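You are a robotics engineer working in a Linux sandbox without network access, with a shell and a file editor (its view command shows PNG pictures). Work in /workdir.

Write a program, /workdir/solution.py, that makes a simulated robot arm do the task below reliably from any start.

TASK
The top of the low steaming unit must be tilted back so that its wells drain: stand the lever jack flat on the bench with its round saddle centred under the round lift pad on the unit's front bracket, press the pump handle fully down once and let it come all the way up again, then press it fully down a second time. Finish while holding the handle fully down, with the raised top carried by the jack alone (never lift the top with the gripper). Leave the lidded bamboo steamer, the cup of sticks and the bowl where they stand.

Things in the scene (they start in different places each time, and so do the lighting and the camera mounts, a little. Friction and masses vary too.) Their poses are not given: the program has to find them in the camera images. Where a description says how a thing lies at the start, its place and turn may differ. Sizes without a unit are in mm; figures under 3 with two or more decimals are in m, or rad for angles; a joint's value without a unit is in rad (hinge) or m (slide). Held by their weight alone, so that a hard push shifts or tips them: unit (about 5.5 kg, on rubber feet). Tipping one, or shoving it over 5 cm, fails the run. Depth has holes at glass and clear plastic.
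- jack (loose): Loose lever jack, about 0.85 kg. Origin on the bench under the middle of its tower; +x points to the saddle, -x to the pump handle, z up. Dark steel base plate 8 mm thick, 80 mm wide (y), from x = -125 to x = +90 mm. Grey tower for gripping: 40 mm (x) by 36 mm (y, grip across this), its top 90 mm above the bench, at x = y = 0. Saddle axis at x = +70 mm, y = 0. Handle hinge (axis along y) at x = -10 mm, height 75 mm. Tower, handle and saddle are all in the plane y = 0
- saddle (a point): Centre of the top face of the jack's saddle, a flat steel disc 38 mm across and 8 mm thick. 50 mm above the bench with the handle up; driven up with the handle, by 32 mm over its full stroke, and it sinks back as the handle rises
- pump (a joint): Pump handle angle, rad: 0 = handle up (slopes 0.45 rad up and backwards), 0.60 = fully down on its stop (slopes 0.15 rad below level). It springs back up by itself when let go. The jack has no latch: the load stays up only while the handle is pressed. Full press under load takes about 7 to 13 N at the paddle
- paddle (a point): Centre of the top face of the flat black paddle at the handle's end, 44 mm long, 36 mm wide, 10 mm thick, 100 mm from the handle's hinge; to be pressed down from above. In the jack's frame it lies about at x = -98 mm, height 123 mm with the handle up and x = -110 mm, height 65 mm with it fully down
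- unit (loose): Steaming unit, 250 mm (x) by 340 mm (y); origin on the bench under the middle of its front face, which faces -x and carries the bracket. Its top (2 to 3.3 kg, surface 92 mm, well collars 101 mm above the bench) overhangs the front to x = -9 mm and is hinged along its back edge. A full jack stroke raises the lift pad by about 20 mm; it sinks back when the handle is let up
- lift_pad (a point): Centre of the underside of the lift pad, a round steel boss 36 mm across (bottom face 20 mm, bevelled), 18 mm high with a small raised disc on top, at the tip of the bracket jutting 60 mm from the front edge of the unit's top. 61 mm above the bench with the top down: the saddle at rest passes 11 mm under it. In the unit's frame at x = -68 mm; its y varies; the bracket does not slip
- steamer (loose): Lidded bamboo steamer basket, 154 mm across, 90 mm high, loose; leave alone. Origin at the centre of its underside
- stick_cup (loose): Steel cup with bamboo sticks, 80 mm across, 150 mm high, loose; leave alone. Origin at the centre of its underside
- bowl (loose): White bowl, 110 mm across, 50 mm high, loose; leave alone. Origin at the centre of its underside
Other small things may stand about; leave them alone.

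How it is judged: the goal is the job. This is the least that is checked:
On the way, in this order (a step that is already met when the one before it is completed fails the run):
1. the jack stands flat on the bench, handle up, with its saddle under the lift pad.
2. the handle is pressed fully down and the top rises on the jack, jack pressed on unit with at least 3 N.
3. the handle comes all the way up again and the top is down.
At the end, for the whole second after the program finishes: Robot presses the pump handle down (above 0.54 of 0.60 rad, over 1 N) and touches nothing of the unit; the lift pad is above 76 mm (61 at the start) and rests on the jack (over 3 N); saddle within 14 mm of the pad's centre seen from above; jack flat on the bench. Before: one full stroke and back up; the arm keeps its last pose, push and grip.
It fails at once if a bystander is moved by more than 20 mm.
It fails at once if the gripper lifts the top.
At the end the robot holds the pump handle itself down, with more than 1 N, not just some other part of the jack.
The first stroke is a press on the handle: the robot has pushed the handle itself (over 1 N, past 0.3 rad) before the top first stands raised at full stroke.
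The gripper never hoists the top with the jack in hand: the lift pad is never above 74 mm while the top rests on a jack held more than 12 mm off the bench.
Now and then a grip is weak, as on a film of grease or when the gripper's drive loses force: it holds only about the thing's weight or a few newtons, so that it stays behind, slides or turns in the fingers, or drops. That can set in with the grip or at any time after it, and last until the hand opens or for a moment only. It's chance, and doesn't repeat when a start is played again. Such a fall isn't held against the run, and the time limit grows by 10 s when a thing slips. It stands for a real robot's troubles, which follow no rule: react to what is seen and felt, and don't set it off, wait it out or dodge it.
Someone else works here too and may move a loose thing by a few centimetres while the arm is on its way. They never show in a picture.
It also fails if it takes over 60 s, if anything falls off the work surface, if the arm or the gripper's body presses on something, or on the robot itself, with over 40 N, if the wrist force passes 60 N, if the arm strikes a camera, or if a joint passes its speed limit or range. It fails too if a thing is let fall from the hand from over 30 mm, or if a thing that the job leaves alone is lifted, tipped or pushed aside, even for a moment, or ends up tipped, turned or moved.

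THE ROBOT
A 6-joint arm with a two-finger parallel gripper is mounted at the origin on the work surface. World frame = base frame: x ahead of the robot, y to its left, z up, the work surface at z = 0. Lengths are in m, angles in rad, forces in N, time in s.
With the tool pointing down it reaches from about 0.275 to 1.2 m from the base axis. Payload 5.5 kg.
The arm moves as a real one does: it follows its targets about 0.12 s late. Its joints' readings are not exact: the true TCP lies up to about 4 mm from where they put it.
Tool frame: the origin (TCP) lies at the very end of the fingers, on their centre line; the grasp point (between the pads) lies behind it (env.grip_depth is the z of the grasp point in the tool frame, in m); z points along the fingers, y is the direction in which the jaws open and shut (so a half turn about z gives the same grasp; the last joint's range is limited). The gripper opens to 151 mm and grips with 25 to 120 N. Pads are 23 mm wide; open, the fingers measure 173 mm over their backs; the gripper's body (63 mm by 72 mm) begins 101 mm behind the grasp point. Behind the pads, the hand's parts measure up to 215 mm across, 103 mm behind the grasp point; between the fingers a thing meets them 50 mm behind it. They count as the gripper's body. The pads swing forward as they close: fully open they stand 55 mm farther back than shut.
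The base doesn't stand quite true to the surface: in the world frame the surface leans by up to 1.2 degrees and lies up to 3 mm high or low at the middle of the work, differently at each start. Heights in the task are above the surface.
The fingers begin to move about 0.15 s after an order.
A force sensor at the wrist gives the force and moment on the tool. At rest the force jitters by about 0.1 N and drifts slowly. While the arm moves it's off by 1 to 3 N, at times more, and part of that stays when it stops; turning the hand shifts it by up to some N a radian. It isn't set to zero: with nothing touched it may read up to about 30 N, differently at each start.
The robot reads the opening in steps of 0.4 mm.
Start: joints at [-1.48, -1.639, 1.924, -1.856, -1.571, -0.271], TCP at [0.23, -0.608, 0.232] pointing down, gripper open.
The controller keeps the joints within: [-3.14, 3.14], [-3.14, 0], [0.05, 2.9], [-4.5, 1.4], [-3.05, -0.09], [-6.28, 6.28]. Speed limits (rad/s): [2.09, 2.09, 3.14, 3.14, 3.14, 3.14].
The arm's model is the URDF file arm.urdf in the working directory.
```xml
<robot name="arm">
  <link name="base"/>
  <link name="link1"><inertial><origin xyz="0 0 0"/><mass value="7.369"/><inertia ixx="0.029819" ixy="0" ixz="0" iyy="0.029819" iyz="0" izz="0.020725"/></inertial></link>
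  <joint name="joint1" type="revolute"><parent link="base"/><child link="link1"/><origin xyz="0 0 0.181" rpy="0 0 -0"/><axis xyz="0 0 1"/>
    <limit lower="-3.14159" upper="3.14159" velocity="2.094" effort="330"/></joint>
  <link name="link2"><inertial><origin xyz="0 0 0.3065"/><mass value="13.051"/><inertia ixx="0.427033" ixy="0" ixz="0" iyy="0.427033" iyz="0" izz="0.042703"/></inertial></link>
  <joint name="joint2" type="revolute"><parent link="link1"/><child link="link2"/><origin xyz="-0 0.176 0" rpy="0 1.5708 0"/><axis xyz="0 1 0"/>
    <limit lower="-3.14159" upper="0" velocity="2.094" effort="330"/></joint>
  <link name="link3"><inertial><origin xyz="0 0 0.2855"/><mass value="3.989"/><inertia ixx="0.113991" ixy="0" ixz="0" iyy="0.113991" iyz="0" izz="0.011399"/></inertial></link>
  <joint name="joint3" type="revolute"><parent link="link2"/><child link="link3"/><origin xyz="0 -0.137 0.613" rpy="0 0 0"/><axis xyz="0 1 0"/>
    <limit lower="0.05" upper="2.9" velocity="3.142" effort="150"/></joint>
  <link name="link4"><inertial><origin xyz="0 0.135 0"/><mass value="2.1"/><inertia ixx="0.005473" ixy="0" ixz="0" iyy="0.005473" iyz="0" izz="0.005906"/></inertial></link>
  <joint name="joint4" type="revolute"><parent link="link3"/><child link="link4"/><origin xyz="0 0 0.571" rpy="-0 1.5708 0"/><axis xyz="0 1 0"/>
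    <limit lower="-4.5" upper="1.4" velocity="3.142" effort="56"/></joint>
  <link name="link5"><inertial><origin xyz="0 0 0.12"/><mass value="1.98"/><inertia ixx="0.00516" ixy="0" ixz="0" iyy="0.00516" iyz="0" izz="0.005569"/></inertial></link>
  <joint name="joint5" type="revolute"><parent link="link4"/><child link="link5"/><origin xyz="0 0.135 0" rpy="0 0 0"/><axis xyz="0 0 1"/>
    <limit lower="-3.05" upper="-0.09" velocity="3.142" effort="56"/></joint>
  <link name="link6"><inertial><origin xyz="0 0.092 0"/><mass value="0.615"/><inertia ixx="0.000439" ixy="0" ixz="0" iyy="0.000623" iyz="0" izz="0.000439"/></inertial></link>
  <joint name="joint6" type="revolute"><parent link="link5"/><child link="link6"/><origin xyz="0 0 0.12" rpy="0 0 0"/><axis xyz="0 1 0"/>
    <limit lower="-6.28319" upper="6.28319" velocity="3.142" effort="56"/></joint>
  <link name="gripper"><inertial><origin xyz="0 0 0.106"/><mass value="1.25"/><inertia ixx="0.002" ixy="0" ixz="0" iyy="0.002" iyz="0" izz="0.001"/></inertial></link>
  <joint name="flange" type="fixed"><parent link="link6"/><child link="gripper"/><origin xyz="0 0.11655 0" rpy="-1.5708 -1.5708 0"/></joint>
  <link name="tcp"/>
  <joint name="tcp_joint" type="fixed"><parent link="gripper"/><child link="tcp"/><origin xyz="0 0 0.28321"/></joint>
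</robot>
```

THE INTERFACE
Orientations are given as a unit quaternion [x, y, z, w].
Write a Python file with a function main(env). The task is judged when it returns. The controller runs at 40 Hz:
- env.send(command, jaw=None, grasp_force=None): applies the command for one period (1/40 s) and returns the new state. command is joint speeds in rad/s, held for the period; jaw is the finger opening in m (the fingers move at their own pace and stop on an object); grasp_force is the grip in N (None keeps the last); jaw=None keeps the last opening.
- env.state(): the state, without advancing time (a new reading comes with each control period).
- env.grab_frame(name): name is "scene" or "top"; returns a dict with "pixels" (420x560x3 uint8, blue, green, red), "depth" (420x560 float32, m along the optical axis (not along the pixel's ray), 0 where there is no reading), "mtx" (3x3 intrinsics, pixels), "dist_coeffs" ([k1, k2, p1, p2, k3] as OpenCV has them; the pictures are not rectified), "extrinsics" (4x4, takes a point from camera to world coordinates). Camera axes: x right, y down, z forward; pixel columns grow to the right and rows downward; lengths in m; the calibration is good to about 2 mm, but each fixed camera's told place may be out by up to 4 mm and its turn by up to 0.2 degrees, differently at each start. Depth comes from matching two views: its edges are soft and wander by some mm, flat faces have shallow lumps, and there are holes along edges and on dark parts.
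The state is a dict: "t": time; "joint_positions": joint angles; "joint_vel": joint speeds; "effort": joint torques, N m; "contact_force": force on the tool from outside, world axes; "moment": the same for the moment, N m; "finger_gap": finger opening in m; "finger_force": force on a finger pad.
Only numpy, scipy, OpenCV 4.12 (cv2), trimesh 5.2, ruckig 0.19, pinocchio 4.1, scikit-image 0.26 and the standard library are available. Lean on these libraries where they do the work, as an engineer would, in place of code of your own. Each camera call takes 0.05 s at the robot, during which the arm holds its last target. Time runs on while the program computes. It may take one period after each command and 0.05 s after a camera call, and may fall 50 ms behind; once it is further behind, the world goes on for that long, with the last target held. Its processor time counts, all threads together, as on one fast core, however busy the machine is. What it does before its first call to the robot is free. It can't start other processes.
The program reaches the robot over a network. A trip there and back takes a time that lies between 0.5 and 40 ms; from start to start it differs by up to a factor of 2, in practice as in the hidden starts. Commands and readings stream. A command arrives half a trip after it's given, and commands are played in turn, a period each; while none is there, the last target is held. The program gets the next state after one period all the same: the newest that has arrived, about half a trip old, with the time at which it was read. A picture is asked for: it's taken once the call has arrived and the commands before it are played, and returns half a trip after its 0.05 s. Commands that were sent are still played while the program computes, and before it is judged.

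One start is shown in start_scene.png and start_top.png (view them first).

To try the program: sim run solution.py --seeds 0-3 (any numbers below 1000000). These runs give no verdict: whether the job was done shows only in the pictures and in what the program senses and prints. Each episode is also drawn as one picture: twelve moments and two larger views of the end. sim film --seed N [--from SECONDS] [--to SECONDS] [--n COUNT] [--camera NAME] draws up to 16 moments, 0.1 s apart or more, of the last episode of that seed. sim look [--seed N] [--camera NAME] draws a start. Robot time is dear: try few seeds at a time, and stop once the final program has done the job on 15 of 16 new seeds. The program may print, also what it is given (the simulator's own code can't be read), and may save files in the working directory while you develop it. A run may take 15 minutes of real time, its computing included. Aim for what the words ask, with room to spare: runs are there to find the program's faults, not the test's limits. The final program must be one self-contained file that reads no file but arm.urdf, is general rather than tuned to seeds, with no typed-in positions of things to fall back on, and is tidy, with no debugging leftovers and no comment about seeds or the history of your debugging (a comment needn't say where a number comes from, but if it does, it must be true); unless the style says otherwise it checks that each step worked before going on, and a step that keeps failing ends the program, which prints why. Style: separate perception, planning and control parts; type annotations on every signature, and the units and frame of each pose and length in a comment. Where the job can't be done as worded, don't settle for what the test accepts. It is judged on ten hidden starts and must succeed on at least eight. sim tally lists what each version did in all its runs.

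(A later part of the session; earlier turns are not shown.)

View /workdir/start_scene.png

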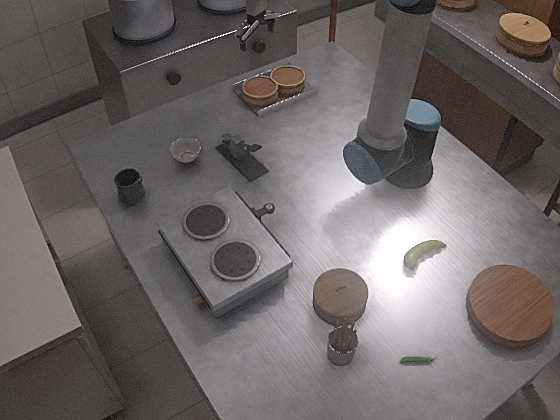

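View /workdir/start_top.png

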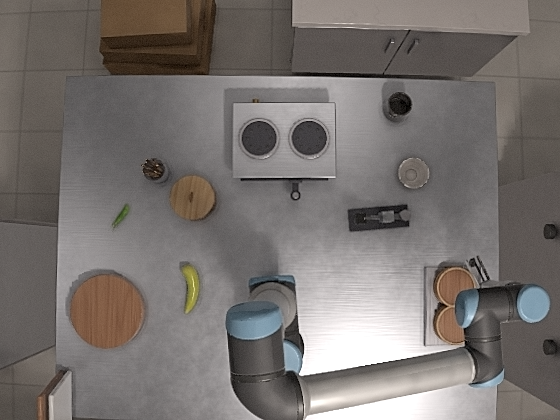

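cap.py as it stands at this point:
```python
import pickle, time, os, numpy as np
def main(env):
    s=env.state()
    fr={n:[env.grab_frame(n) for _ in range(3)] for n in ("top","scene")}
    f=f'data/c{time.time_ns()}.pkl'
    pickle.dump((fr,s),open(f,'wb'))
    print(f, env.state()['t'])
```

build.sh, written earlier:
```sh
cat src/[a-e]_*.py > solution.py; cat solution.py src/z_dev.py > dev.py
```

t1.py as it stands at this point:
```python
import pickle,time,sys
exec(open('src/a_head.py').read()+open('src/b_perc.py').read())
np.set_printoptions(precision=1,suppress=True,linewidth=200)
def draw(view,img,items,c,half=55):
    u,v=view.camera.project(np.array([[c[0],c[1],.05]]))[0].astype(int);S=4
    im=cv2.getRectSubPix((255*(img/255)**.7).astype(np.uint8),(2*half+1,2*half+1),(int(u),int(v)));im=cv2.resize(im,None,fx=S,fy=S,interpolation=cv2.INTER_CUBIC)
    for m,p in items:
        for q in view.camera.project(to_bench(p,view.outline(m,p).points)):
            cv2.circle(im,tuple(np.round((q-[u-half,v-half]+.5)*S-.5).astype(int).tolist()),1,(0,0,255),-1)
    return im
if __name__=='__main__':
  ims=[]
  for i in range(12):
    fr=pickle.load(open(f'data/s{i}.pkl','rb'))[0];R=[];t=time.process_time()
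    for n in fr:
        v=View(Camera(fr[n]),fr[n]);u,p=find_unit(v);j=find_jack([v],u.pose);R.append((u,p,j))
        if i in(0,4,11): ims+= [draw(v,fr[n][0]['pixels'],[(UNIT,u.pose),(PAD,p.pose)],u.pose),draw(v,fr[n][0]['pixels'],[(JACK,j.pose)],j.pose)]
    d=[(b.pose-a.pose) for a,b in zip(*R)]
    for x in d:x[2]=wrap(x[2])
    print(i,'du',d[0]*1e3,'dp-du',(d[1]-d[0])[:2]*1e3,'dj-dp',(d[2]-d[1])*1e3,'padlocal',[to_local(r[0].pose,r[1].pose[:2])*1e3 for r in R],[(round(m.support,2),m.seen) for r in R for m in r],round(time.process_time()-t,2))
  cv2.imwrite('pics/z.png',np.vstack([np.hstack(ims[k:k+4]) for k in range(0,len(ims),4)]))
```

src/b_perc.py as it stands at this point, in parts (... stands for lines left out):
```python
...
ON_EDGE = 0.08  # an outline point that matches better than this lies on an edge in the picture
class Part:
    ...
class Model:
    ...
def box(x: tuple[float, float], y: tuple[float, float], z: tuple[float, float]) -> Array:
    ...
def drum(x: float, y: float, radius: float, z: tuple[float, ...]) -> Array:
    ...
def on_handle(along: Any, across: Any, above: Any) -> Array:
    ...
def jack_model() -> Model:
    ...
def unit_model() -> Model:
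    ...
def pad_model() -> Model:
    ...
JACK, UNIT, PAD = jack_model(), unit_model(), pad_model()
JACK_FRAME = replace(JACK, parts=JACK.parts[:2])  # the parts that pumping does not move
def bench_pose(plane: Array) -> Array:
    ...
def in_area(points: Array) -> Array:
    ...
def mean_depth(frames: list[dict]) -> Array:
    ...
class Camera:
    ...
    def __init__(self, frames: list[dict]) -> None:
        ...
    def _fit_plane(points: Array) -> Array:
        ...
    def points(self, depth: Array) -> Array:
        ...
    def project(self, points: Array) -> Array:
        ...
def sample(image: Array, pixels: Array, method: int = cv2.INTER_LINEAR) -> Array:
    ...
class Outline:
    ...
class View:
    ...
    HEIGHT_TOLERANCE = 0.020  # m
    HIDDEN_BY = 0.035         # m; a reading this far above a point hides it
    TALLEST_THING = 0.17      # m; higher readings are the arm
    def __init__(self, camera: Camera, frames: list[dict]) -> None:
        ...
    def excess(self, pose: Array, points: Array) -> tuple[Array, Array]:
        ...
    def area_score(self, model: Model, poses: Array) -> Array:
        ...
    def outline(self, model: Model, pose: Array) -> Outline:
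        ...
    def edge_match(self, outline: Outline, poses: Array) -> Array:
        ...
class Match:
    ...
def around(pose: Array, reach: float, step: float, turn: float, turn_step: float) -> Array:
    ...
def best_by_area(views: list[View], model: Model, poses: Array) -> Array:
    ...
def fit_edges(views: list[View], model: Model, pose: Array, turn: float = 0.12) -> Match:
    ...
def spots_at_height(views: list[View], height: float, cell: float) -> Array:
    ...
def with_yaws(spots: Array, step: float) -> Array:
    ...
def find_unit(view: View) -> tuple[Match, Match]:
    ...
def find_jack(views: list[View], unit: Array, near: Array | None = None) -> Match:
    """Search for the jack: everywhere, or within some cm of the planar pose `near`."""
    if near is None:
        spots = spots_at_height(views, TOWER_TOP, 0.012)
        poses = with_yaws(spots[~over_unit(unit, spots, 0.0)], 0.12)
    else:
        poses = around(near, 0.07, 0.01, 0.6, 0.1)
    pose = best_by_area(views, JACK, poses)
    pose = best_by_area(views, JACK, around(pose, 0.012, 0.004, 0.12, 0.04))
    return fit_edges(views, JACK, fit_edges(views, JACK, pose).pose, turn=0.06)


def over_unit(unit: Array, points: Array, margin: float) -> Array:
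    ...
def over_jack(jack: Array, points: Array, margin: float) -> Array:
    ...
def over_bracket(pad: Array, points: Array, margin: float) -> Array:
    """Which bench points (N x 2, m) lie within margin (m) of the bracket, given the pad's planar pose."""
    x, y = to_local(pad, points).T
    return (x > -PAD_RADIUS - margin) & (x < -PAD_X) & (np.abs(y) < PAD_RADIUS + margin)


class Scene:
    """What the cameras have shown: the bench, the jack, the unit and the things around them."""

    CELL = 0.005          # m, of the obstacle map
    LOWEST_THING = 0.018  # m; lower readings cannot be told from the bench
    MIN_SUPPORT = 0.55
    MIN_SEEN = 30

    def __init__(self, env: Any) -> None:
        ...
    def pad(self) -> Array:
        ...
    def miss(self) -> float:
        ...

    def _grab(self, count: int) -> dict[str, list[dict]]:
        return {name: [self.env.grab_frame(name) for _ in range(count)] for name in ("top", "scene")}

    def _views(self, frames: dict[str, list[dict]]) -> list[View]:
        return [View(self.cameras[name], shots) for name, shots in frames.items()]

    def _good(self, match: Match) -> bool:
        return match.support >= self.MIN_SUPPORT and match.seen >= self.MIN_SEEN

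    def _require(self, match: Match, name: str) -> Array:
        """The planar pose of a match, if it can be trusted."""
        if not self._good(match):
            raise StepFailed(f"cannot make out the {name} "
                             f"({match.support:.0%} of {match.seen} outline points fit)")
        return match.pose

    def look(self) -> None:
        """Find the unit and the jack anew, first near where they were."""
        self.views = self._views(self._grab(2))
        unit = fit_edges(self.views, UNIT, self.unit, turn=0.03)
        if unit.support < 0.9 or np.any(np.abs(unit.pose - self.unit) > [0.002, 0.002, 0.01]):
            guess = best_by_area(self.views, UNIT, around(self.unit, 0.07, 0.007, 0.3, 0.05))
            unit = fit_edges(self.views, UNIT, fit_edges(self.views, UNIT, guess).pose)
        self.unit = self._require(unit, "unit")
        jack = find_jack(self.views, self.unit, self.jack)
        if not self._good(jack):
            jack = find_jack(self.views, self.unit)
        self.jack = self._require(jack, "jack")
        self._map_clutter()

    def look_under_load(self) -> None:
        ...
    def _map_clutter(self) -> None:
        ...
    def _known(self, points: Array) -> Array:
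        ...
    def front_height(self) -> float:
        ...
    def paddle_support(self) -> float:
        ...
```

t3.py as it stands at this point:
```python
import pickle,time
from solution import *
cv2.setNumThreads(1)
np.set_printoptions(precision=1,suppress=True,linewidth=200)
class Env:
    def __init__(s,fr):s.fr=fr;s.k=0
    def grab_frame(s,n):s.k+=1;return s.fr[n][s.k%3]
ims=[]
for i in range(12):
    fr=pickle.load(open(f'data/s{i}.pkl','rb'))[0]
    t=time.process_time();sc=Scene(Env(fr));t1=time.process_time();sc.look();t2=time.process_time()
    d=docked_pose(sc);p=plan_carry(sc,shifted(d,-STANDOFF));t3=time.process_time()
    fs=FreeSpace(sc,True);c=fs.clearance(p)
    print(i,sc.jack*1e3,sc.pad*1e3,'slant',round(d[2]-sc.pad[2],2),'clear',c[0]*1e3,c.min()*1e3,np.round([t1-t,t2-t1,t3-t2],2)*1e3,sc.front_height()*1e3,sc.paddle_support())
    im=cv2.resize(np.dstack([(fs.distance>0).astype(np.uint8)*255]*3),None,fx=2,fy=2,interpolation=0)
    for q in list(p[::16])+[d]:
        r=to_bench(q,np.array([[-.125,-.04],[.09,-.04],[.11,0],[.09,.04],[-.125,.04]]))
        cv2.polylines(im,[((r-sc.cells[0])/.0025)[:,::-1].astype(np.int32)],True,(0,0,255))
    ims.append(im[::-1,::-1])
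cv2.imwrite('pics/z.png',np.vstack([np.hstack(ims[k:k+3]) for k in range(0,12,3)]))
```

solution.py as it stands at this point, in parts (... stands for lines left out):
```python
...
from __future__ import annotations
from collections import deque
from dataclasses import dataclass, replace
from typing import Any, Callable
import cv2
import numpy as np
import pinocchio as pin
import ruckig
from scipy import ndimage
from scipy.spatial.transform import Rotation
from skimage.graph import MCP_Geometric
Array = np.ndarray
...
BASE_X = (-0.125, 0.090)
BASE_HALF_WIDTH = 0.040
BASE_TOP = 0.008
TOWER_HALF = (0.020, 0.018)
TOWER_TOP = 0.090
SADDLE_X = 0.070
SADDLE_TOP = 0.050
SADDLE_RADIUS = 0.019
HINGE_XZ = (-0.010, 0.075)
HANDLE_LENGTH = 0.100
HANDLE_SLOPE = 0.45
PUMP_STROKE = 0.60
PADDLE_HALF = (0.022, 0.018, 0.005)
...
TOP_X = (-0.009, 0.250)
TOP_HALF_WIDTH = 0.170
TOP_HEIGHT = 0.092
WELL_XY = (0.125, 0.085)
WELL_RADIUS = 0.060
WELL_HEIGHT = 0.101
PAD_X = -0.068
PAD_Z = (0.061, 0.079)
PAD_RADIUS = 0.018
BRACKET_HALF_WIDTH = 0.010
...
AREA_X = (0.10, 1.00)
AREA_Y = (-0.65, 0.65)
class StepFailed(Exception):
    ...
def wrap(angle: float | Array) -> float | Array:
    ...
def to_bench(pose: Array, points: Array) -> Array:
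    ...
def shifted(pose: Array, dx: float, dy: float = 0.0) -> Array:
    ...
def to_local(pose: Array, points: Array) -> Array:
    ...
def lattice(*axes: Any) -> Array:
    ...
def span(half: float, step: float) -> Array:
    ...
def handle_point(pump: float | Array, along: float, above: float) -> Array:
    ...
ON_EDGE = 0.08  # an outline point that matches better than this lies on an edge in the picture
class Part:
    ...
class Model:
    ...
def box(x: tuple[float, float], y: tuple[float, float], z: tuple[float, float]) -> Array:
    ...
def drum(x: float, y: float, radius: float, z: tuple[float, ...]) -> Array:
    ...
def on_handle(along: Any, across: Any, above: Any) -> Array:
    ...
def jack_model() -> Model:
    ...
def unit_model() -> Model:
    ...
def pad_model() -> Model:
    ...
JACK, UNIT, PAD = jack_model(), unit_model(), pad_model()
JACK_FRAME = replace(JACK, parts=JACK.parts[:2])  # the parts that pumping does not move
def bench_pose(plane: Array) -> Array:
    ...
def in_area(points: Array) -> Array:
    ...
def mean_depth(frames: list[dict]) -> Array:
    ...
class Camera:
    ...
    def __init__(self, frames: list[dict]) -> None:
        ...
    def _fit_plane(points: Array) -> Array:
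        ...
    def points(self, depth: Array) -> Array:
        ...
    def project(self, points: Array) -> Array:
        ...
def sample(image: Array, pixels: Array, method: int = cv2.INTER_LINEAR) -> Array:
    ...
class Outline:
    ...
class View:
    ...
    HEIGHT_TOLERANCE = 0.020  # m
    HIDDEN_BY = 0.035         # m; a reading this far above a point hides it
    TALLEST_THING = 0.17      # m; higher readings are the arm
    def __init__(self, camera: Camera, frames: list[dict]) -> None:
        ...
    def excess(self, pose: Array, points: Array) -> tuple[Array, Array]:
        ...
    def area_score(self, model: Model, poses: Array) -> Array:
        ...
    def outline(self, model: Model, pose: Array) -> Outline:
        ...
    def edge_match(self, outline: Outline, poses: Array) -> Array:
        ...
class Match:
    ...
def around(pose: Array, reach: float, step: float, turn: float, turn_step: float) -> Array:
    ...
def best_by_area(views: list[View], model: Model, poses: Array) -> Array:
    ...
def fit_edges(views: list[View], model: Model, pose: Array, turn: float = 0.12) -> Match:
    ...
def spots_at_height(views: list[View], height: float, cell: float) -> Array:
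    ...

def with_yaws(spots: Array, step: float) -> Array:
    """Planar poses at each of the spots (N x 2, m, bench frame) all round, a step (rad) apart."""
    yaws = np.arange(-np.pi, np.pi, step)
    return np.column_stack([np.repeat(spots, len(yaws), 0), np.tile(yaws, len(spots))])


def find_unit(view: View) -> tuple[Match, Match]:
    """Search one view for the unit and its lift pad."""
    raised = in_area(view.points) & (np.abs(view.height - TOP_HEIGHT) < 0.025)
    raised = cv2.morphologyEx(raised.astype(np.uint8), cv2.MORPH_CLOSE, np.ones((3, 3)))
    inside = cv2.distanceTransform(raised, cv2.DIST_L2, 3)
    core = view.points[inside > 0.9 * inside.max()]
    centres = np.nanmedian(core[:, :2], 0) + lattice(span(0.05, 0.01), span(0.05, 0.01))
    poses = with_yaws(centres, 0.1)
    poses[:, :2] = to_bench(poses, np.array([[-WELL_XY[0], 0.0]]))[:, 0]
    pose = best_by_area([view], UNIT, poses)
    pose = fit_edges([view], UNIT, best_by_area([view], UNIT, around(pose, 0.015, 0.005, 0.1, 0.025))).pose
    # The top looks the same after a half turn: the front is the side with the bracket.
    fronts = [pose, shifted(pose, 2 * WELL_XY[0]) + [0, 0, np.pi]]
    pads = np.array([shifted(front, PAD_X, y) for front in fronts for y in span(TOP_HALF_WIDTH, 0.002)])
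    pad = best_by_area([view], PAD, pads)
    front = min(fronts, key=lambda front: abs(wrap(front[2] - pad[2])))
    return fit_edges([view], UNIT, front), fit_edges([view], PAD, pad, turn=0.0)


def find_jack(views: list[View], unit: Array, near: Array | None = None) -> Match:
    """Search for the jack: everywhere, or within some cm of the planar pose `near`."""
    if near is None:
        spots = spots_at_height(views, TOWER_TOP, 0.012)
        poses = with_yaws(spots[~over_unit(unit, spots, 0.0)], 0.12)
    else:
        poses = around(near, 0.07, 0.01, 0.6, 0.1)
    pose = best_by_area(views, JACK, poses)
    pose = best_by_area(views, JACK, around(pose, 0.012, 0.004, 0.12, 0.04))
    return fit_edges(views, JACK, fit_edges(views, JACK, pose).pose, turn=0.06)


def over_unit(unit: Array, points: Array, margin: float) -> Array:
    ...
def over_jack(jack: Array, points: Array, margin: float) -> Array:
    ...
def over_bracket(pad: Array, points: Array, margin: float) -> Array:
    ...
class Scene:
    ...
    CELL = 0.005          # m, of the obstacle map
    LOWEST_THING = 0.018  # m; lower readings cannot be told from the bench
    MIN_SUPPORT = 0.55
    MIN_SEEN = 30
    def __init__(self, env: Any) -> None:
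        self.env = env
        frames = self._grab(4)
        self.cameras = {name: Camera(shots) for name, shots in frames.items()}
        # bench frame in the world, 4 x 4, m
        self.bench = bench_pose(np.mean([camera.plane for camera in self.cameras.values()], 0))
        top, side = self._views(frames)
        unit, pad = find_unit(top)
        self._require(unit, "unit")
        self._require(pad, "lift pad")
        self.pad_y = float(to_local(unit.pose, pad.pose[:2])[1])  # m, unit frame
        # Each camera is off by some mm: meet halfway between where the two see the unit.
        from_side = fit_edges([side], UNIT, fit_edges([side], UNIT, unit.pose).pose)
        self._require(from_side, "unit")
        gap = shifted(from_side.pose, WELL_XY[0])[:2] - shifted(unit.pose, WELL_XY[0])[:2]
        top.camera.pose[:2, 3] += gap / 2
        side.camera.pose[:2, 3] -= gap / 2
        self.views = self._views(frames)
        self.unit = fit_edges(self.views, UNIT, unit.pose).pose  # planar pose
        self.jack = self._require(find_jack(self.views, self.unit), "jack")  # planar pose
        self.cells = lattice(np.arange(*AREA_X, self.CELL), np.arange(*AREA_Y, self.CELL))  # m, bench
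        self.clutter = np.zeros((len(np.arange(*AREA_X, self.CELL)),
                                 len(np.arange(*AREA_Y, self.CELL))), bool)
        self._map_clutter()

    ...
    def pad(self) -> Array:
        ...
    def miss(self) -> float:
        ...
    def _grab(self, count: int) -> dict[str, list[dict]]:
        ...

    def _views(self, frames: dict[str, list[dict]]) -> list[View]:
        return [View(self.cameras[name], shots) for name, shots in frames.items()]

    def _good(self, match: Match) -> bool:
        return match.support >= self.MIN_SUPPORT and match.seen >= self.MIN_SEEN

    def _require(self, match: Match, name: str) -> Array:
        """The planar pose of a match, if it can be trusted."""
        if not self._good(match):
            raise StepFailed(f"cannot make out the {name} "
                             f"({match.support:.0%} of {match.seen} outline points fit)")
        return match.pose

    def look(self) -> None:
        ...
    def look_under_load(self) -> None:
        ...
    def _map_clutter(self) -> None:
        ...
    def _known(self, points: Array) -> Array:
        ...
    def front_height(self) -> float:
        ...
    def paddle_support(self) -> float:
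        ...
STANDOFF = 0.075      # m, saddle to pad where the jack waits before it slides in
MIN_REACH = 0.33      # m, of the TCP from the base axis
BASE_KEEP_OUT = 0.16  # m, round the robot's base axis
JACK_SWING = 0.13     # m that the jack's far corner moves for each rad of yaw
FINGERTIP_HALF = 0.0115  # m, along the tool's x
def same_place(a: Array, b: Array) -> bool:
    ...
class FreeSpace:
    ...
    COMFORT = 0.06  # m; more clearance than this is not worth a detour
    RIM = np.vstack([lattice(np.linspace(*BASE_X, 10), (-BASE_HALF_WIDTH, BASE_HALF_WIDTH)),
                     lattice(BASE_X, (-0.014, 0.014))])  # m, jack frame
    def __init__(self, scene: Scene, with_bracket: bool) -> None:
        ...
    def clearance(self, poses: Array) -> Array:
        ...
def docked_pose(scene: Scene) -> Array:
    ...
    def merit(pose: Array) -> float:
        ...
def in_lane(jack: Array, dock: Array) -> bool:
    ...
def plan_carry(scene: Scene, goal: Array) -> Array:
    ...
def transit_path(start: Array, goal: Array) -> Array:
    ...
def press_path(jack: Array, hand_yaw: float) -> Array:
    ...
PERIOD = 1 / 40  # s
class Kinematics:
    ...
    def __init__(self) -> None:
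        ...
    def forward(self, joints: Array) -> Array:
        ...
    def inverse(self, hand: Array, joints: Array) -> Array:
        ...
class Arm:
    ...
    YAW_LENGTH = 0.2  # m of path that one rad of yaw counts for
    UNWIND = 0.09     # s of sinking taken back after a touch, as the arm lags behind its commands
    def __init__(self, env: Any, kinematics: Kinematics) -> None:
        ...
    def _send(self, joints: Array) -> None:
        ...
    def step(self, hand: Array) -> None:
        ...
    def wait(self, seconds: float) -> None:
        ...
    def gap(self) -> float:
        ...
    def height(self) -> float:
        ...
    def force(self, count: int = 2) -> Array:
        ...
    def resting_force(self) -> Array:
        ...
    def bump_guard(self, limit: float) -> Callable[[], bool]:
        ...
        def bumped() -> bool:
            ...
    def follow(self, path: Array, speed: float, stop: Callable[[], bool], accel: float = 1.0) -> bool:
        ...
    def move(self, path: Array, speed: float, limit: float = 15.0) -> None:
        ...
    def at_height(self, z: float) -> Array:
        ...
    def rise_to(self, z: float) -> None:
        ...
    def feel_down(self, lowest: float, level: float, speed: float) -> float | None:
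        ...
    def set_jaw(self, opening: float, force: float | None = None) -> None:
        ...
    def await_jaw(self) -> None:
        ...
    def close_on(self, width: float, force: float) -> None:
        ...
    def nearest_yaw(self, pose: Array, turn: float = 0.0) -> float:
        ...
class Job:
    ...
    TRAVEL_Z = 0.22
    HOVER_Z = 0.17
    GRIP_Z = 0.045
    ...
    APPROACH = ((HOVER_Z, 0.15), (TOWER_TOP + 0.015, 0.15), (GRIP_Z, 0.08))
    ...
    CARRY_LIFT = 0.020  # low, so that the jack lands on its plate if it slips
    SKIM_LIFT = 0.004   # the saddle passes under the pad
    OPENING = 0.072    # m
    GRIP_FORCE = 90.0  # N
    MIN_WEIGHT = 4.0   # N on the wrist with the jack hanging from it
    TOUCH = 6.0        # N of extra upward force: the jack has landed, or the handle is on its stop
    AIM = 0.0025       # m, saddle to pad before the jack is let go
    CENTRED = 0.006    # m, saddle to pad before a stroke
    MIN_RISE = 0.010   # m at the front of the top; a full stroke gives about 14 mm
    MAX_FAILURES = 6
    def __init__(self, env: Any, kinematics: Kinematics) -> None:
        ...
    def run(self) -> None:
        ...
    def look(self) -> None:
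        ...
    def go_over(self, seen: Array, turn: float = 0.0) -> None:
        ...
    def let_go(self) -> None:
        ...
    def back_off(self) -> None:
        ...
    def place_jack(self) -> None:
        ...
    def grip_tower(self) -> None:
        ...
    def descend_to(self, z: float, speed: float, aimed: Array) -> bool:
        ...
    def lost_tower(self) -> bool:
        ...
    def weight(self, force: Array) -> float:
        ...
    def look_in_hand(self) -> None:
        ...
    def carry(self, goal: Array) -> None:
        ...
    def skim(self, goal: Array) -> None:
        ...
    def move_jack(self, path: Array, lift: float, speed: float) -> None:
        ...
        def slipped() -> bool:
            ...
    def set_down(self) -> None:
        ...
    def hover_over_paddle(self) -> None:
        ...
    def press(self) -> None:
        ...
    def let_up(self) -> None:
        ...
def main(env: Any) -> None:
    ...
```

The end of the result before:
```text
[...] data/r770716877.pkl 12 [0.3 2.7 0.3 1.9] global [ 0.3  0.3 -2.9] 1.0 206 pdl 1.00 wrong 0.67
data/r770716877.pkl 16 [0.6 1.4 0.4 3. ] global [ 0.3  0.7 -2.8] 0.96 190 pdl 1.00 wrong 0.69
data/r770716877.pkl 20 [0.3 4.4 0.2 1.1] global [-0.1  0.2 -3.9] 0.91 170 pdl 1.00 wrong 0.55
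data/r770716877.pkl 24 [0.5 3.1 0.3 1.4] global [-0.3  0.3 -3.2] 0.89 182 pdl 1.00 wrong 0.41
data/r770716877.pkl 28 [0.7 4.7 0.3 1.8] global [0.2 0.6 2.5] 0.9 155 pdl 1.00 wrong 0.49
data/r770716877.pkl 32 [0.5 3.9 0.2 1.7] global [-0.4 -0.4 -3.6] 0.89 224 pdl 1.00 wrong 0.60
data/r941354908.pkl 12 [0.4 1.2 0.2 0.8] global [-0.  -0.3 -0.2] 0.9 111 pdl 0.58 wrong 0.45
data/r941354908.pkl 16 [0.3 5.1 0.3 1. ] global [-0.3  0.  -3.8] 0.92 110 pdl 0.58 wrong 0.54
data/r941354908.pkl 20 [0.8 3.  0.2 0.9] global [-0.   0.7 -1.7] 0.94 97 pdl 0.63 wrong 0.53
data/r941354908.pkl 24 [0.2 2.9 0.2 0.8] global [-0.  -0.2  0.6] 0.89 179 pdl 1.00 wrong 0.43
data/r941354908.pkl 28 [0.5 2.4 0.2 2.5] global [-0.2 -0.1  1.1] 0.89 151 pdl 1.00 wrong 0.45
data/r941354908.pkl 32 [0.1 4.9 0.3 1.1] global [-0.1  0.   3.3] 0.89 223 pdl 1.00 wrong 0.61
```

```bash
cd /workdir; python3 - <<'E'
p='src/b_perc.py';s=open(p).read()
s=s.replace("fit_edges(views, JACK, fit_edges(views, JACK, pose).pose, turn=0.06)","fit_edges(views, JACK, fit_edges(views, JACK, pose, turn=0.24).pose)")
s=s.replace("    MIN_SUPPORT = 0.55\n    MIN_SEEN = 30\n","    MIN_SUPPORT = 0.6     # of a match that is believed at all\n    SURE_SUPPORT = 0.78   # of a match that needs no wider search\n    MIN_SEEN = 25\n")
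s=s.replace('''        if not self._good(jack):
            jack = find_jack(self.views, self.unit)
''','''        if jack.support < self.SURE_SUPPORT or jack.seen < self.MIN_SEEN:
            jack = max(jack, find_jack(self.views, self.unit), key=lambda m: m.support * m.seen)
''')
s=s.replace('''    def _good(self, match: Match) -> bool:
        return match.support >= self.MIN_SUPPORT and match.seen >= self.MIN_SEEN

''','').replace("        if not self._good(match):","        if match.support < self.MIN_SUPPORT or match.seen < self.MIN_SEEN:")
s=s.replace('''        spots = spots_at_height(views, TOWER_TOP, 0.012)
        poses = with_yaws(spots[~over_unit(unit, spots, 0.0)], 0.12)
''','''        spots = spots_at_height(views, TOWER_TOP, 0.012)
        spots = spots[~over_unit(unit, spots, 0.0)]
        if len(spots) == 0:
            raise StepFailed("nothing on the bench is as high as the jack's tower")
        poses = with_yaws(spots, 0.12)
''')
open(p,'w').write(s)
E
sh build.sh; sed -i 's/range(3)/range(2)/' cap.py; sim run cap.py --seeds 100-129 > cap.log; i=100; for f in $(grep -o 'data/c[0-9]*.pkl' cap.log); do mv $f data/s$i.pkl; i=$((i+1)); done
cat > t3.py <<'E'
import pickle,time
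from solution import *
cv2.setNumThreads(1)
np.set_printoptions(precision=0,suppress=True,linewidth=200)
class Env:
    def __init__(s,fr):s.fr=fr;s.k=0
    def grab_frame(s,n):s.k+=1;return s.fr[n][s.k%2]
M=[];r0=Scene._require
def rq(s,m,n):M.append('%s%.2f/%d'%(n[0],m.support,m.seen));return r0(s,m,n)
Scene._require=rq
ims=[]
for i in range(100,130):
    fr=pickle.load(open(f'data/s{i}.pkl','rb'))[0];M.clear()
    try:
        sc=Scene(Env(fr));d=docked_pose(sc);p=plan_carry(sc,shifted(d,-STANDOFF))
    except StepFailed as e: print(i,e,M);continue
    fs=FreeSpace(sc,True);c=fs.clearance(p)
    L=to_local(sc.jack,sc.cells[sc.clutter.ravel()]);side=np.abs(L[np.abs(L[:,0])<.04,1]);
    print(i,M,sc.jack*1e3,'slant',round(d[2]-sc.pad[2],2),'clear %.0f %.0f'%(c[0]*1e3,c.min()*1e3),'side %.0f'%(side.min(initial=1)*1e3),'rmin %.2f'%np.hypot(*p[:,:2].T).min(),'rpaddle %.2f'%np.hypot(*shifted(d,-.11)[:2]))
    im=fr['top'][0]['pixels'].copy();cam=sc.cameras['top'];S=1.0
    px=lambda P,z:cam.project(np.c_[P,np.full(len(P),z)])
    for q in list(p[::24])+[d]:
        cv2.polylines(im,[px(to_bench(q,np.array([[-.125,-.04],[.09,-.04],[.11,0],[.09,.04],[-.125,.04]])),0).round().astype(np.int32)],True,(0,0,255))
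    cv2.circle(im,tuple(px(sc.pad[None,:2],.08)[0].round().astype(int).tolist()),2,(0,255,0),-1)
    ims.append(im[70:290,110:460])
cv2.imwrite('pics/z.png',np.vstack([np.hstack(ims[k:k+5]) for k in range(0,len(ims)//5*5,5)]))
E
OMP_NUM_THREADS=1 python3 t3.py
```

View /workdir/pics/z.png

```text
100 ['u1.00/144', 'l0.92/36', 'u1.00/146', 'j0.95/293'] [  326.   370. -2265.] slant 0.0 clear 123 40 side 171 rmin 0.39 rpaddle 0.37
101 ['u1.00/144', 'l0.91/35', 'u1.00/144', 'j0.95/293'] [ 436.  411. 2735.] slant -0.2 clear 63 35 side 1000 rmin 0.42 rpaddle 0.44
102 ['u1.00/144', 'l0.91/34', 'u1.00/140', 'j0.98/323'] [482. 271. 676.] slant 0.0 clear 81 37 side 363 rmin 0.34 rpaddle 0.34
103 ['u1.00/144', 'l0.97/34', 'u1.00/144', 'j0.96/300'] [  502.   223. -1444.] slant 0.0 clear 40 38 side 194 rmin 0.45 rpaddle 0.43
104 ['u1.00/144', 'l0.94/34', 'u1.00/144', 'j0.92/288'] [ 556. -162. 1998.] slant 0.0 clear 27 27 side 1000 rmin 0.44 rpaddle 0.42
105 ['u1.00/144', 'l0.60/35', 'u1.00/148', 'j0.97/297'] [ 433. -200.  852.] slant 0.0 clear 137 37 side 249 rmin 0.44 rpaddle 0.46
106 ['u1.00/144', 'l0.94/35', 'u1.00/148', 'j0.96/302'] [  416.   373. -2266.] slant 0.0 clear 84 38 side 243 rmin 0.48 rpaddle 0.46
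107 ['u1.00/144', 'l0.94/34', 'u1.00/144', 'j0.98/251'] [  383.  -277. -2654.] slant 0.0 clear 150 38 side 1000 rmin 0.45 rpaddle 0.48
108 ['u1.00/144', 'l0.97/34', 'u1.00/144', 'j0.96/298'] [ 445. -315. 1872.] slant 0.0 clear 115 39 side 1000 rmin 0.43 rpaddle 0.44
109 ['u1.00/144', 'l0.91/35', 'u1.00/144', 'j0.92/314'] [  556.   363. -1034.] slant 0.0 clear 65 38 side 105 rmin 0.41 rpaddle 0.38
110 ['u1.00/144', 'l0.97/34', 'u1.00/144', 'j0.93/256'] [  552.  -209. -1253.] slant 0.0 clear 45 37 side 1000 rmin 0.43 rpaddle 0.42
111 ['u1.00/144', 'l0.97/33', 'u1.00/136', 'j0.94/318'] [ 552.  219. 1237.] slant 0.0 clear 108 38 side 277 rmin 0.41 rpaddle 0.38
112 ['u1.00/144', 'l0.91/34', 'u1.00/146', 'j0.99/308'] [ 482. -225.  937.] slant 0.0 clear 16 16 side 373 rmin 0.45 rpaddle 0.42
113 ['u1.00/144', 'l0.94/34', 'u1.00/138', 'j0.94/301'] [  570.   307. -1242.] slant 0.0 clear 32 32 side 1000 rmin 0.41 rpaddle 0.39
114 ['u1.00/144', 'l0.77/35', 'u1.00/139', 'j0.95/327'] [ 567.  186. 1514.] slant 0.0 clear 61 37 side 1000 rmin 0.43 rpaddle 0.42
115 ['u1.00/144', 'l0.85/34', 'u1.00/144', 'j0.96/312'] [ 465. -370. 2111.] slant 0.0 clear 57 38 side 238 rmin 0.40 rpaddle 0.39
116 ['u1.00/144', 'l0.91/34', 'u1.00/144', 'j0.98/297'] [ 441. -148. 1212.] slant 0.0 clear 41 38 side 1000 rmin 0.42 rpaddle 0.39
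117 ['u1.00/144', 'l0.77/35', 'u1.00/139', 'j0.97/320'] [ 533.  223. 1226.] slant -0.1 clear 87 38 side 272 rmin 0.46 rpaddle 0.45
118 ['u1.00/144', 'l0.86/35', 'u1.00/144', 'j0.96/297'] [ 497. -342.  708.] slant 0.3 clear 75 27 side 136 rmin 0.43 rpaddle 0.42
119 ['u1.00/144', 'l0.91/34', 'u1.00/143', 'j0.91/301'] [ 471.  393. 2392.] slant 0.0 clear 45 39 side 1000 rmin 0.40 rpaddle 0.37
120 ['u1.00/144', 'l1.00/35', 'u1.00/145', 'j0.90/315'] [ 475.  311. -260.] slant 0.0 clear 48 38 side 892 rmin 0.38 rpaddle 0.38
121 ['u1.00/144', 'l0.85/34', 'u1.00/144', 'j0.98/287'] [ 401. -322.  380.] slant 0.0 clear 91 38 side 133 rmin 0.41 rpaddle 0.44
122 ['u1.00/144', 'l0.76/34', 'u1.00/144', 'j0.94/309'] [ 598.  252. -592.] slant 0.0 clear 77 38 side 159 rmin 0.47 rpaddle 0.45
123 ['u1.00/144', 'l0.91/34', 'u1.00/144', 'j0.97/295'] [ 575. -227. 3027.] slant 0.0 clear 44 38 side 180 rmin 0.46 rpaddle 0.43
124 ['u1.00/144', 'l0.91/35', 'u1.00/141', 'j0.92/313'] [ 573.  212. 2841.] slant 0.0 clear 26 26 side 241 rmin 0.39 rpaddle 0.38
125 ['u1.00/144', 'l0.91/35', 'u1.00/144', 'j0.93/330'] [459. 385. 525.] slant 0.0 clear 47 38 side 845 rmin 0.42 rpaddle 0.39
126 ['u1.00/144', 'l0.91/35', 'u1.00/144', 'j0.93/303'] [  545.   351. -1687.] slant 0.0 clear 16 16 side 1000 rmin 0.37 rpaddle 0.34
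127 ['u1.00/144', 'l0.74/35', 'u1.00/145', 'j0.96/290'] [ 441. -337.  -68.] slant 0.0 clear 72 38 side 124 rmin 0.46 rpaddle 0.43
128 ['u1.00/144', 'l0.94/35', 'u1.00/144', 'j0.94/276'] [ 428. -295. -840.] slant 0.0 clear 76 38 side 340 rmin 0.43 rpaddle 0.43
129 ['u1.00/144', 'l0.94/35', 'u1.00/141', 'j0.94/292'] [ 501. -348. -381.] slant 0.0 clear 34 34 side 1000 rmin 0.43 rpaddle 0.42
```

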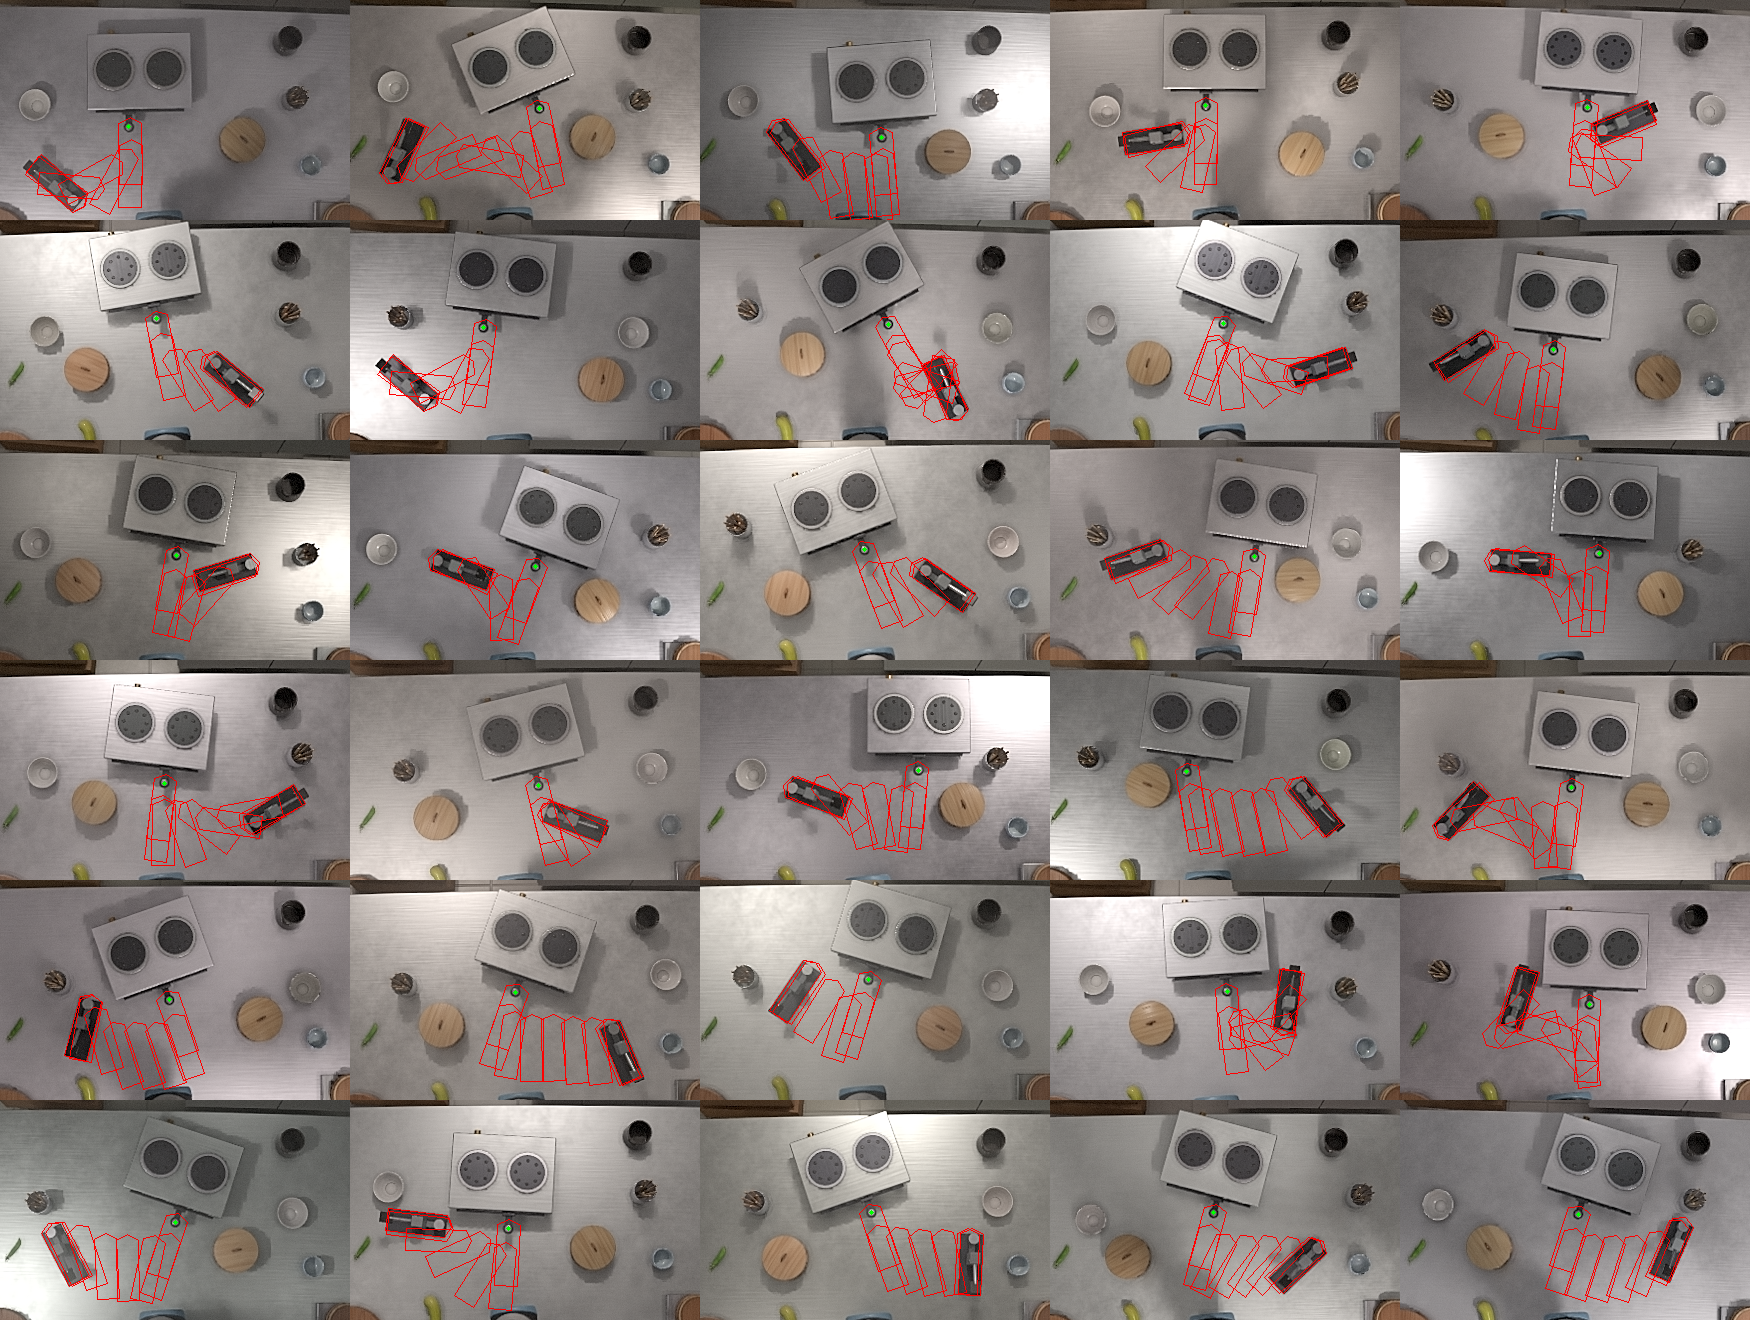

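```bash
cd /workdir; python3 - <<'E'
p='src/b_perc.py';s=open(p).read()
s=s.replace('''def find_unit(view: View) -> tuple[Match, Match]:
    """Search one view for the unit and its lift pad."""''','''def pad_places(unit: Array) -> Array:
    """The planar poses that the lift pad may have along the front of the unit at a planar pose."""
    return np.array([shifted(unit, PAD_X, y) for y in span(TOP_HALF_WIDTH, 0.002)])


def find_pad(views: list[View], unit: Array) -> Match:
    """Search for the lift pad of the unit at a planar pose."""
    return fit_edges(views, PAD, best_by_area(views, PAD, pad_places(unit)), turn=0.0)


def find_unit(view: View) -> Match:
    """Search one view for the unit, the widest thing of its height."""''')
a=s.index("    pads = np.array([shifted(front");b=s.index("def find_jack")
s=s[:a]+'''    front = max(fronts, key=lambda front: view.area_score(PAD, pad_places(front)).max())
    return fit_edges([view], UNIT, front)


'''+s[b:]
s=s.replace('''    core = view.points[inside > 0.9 * inside.max()]
''','''    if not raised.any():
        raise StepFailed("nothing on the bench is as high as the unit")
    core = view.points[inside > 0.9 * inside.max()]
''')
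a=s.index("        unit, pad = find_unit(top)");b=s.index("        self.jack = self._require(find_jack(self.views, self.unit)")
s=s[:a]+'''        from_top = self._require(find_unit(top), "unit")
        from_side = self._require(fit_edges([side], UNIT, fit_edges([side], UNIT, from_top).pose), "unit")
        # Each camera is off by some mm: meet halfway between where the two see the unit's middle.
        gap = shifted(from_side, WELL_XY[0])[:2] - shifted(from_top, WELL_XY[0])[:2]
        top.camera.pose[:2, 3] += gap / 2
        side.camera.pose[:2, 3] -= gap / 2
        self.views = self._views(frames)  # the latest: top, scene
        self.unit = fit_edges(self.views, UNIT, from_top).pose  # planar pose
        pad = self._require(find_pad(self.views, self.unit), "lift pad", self.MIN_PAD_SUPPORT)
        self.pad_y = float(to_local(self.unit, pad[:2])[1])  # m, unit frame
'''+s[b:]
s=s.replace("def _require(self, match: Match, name: str) -> Array:","def _require(self, match: Match, name: str, support: float = MIN_SUPPORT) -> Array:").replace("if match.support < self.MIN_SUPPORT or","if match.support < support or")
s=s.replace("    MIN_SEEN = 25\n","    MIN_PAD_SUPPORT = 0.5  # the pad is small, and is sought along one line only\n    MIN_SEEN = 25\n")
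open(p,'w').write(s)
E
cp solution.py old.py; sh build.sh; cat > t6.py <<'E'
import pickle,solution as N,old as O,cv2,numpy as np
cv2.setNumThreads(1)
class Env:
    def __init__(s,fr):s.fr=fr;s.k=0
    def grab_frame(s,n):s.k+=1;return s.fr[n][s.k%2]
for i in list(range(12))+list(range(100,130)):
    fr=pickle.load(open(f'data/s{i}.pkl','rb'))[0];a=N.Scene(Env(fr));m=N.find_pad(a.views,a.unit)
    print(i,'%.2f/%d'%(m.support,m.seen),'x %.1f'%(N.to_local(a.unit,m.pose[:2])[0]*1e3),'dy top %.1f scene %.1f'%tuple((N.to_local(a.unit,N.find_pad([v],a.unit).pose[:2])[1]-a.pad_y)*1e3 for v in a.views))
E
OMP_NUM_THREADS=1 python3 t6.py; rm old.py data/r*.pkl; sim run dev.py --seeds 102,105,118,124,126 | grep -v " look " | cut -c1-210
```

```text
0 0.73/71 x -68.0 dy top 0.7 scene -1.4
1 0.92/71 x -68.3 dy top 0.2 scene -0.3
2 0.87/71 x -68.1 dy top 0.1 scene -0.7
3 0.86/71 x -68.2 dy top 0.1 scene -0.5
4 0.85/72 x -67.7 dy top 0.3 scene -0.6
5 0.87/70 x -68.4 dy top 0.6 scene -1.7
6 0.86/72 x -68.8 dy top 0.4 scene -0.3
7 0.96/71 x -67.6 dy top -0.1 scene 0.0
8 0.90/72 x -68.6 dy top 0.7 scene -0.7
9 0.89/70 x -67.4 dy top 0.3 scene -0.6
10 0.84/70 x -68.1 dy top 0.4 scene -0.7
11 0.83/70 x -67.5 dy top 0.8 scene -1.1
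100 0.85/73 x -67.7 dy top 0.4 scene -0.4
101 0.94/71 x -67.8 dy top 0.9 scene -0.6
102 0.91/69 x -67.4 dy top 0.4 scene -0.0
103 0.92/71 x -69.6 dy top 1.3 scene -0.3
104 0.70/71 x -69.8 dy top 0.4 scene -0.8
105 0.72/74 x -67.0 dy top 0.7 scene -0.4
106 0.88/73 x -68.2 dy top 0.1 scene 0.3
107 0.94/72 x -68.1 dy top -0.0 scene -0.1
108 0.90/72 x -67.5 dy top 0.2 scene -0.1
109 0.89/71 x -69.2 dy top 0.0 scene -0.2
110 0.85/72 x -68.8 dy top 0.8 scene -0.8
111 0.92/71 x -68.4 dy top 0.2 scene -0.8
112 0.93/71 x -66.6 dy top -0.6 scene 0.5
113 0.81/72 x -69.2 dy top 0.7 scene -2.2
114 0.79/71 x -68.5 dy top 0.4 scene -0.3
115 0.85/71 x -66.5 dy top 0.1 scene -0.4
116 0.87/71 x -67.2 dy top 0.4 scene -0.5
117 0.69/72 x -68.7 dy top 0.7 scene -1.0
118 0.89/71 x -68.8 dy top 0.4 scene -0.4
119 0.90/73 x -68.4 dy top 0.1 scene -0.1
120 0.94/71 x -68.8 dy top -0.2 scene 0.0
121 0.87/71 x -67.5 dy top 0.3 scene -0.4
122 0.83/71 x -67.5 dy top 0.1 scene -0.9
123 0.92/71 x -67.1 dy top -0.7 scene 0.4
124 0.88/72 x -67.9 dy top 0.3 scene -0.3
125 0.87/71 x -67.6 dy top 0.1 scene 0.0
126 0.87/71 x -67.6 dy top 0.0 scene -0.1
127 0.85/71 x -67.2 dy top 0.1 scene -0.4
128 0.89/71 x -69.0 dy top -0.1 scene 0.2
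129 0.90/72 x -67.3 dy top 0.1 scene -0.3
seed 102: stopped at 60.00 s: out of time (60.0 s, 5.07 s of it while the program computed)
  peaks (forces smoothed over 0.04 s; joint_speed as a share of its limit): {'wrist_N': 25.54, 'joint_speed': 0.38}; upsets: ['jack was moved 26 mm at 3.6 s']
  printed:
    1.2 init jack [482.  271.3 676.6] pad [508.5 -45.5  95.4] near 178
    15.1 feel 46.6
    18.4 feel 46.7
    25.8 feel 67.5
    26.3 pressed p 0.95/155 rise 14.8 push 21.4 miss 1.1
    29.5 s: the handle or the top has not come back
    35.3 feel 67.5
    35.8 pressed p 0.96/158 rise 14.2 push 22.1 miss 1.2
    38.7 s: the handle or the top has not come back
    44.2 feel 67.7
    44.8 pressed p 0.95/157 rise 14.1 push 21.0 miss 1.4
    47.7 s: the handle or the top has not come back
    53.3 feel 67.5
    53.8 pressed p 0.95/152 rise 14.1 push 22.3 miss 1.4
    56.8 s: the handle or the top has not come back
seed 105: ran (33.5 s, 2.1 s of it while the program computed)
  peaks (forces smoothed over 0.04 s; joint_speed as a share of its limit): {'wrist_N': 26.11, 'joint_speed': 0.42}; upsets: ['jack was moved 29 mm at 3.4 s']
  printed:
    1.1 init jack [ 432.3 -200.   853.4] pad [634.7  54.7 153.1] near 253
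    14.5 feel 45.5
    17.8 feel 45.7
    24.9 feel 68.4
    25.4 pressed p 0.91/146 rise 14.5 push 21.9 miss 0.8
    31.6 feel 68.4
    32.1 pressed p 0.87/144 rise 13.8 push 22.8 miss 1.5
    done: holding the handle down on the second stroke
    32.1 end data/r624276059.pkl
seed 118: ran (34.28 s, 1.8 s of it while the program computed)
  peaks (forces smoothed over 0.04 s; joint_speed as a share of its limit): {'wrist_N': 24.1, 'joint_speed': 0.4}; upsets: ['jack was moved 15 mm at 2.3 s']
  printed:
    1.1 init jack [ 497.  -342.   710.9] pad [ 591.9  103.7 -114.4] near 131
    14.6 feel 45.9
    17.8 feel 46.1
    25.2 feel 65.1
    25.7 pressed p 0.93/164 rise 14.7 push 20.3 miss 0.2
    32.2 feel 65.1
    32.9 pressed p 0.95/163 rise 14.5 push 20.9 miss 0.7
    done: holding the handle down on the second stroke
    32.9 end data/r945829554.pkl
seed 124: ran (39.27 s, 2.3 s of it while the program computed)
  peaks (forces smoothed over 0.04 s; joint_speed as a share of its limit): {'wrist_N': 23.96, 'joint_speed': 0.39}
  printed:
    1.1 init jack [ 573.   212.  2839.1] pad [559.2 -42.3 -55. ] near 241
    8.9 s: no clear way for the jack to the lift pad
    22.0 feel 46.0
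    25.1 feel 45.9
    31.4 feel 73.2
    31.9 pressed p 0.90/157 rise 15.5 push 21.4 miss 0.7
    37.3 feel 73.2
    37.9 pressed p 0.88/154 rise 14.3 push 20.9 miss 0.7
    done: holding the handle down on the second stroke
    37.9 end data/r458144590.pkl
seed 126: ran (35.7 s, 1.78 s of it while the program computed)
  peaks (forces smoothed over 0.04 s; joint_speed as a share of its limit): {'wrist_N': 23.67, 'joint_speed': 0.46}; upsets: ['jack was moved 18 mm at 4.7 s']
  printed:
    1.2 init jack [  544.7   350.7 -1689.8] pad [519.2  39.5 -58.2] near 120
    15.9 feel 45.3
    19.1 feel 45.5
    26.6 feel 63.6
    27.1 pressed p 0.93/157 rise 14.4 push 20.0 miss 0.3
    33.8 feel 63.6
    34.3 pressed p 0.91/162 rise 14.7 push 19.9 miss 1.6
    done: holding the handle down on the second stroke
    34.3 end data/r892511412.pkl
seed 102 drawn, picture: /workdir/pics/film_60_102.png
seed 105 drawn, picture: /workdir/pics/film_60_105.png
seed 118 drawn, picture: /workdir/pics/film_60_118.png
seed 124 drawn, picture: /workdir/pics/film_60_124.png
seed 126 drawn, picture: /workdir/pics/film_60_126.png
5 run
```

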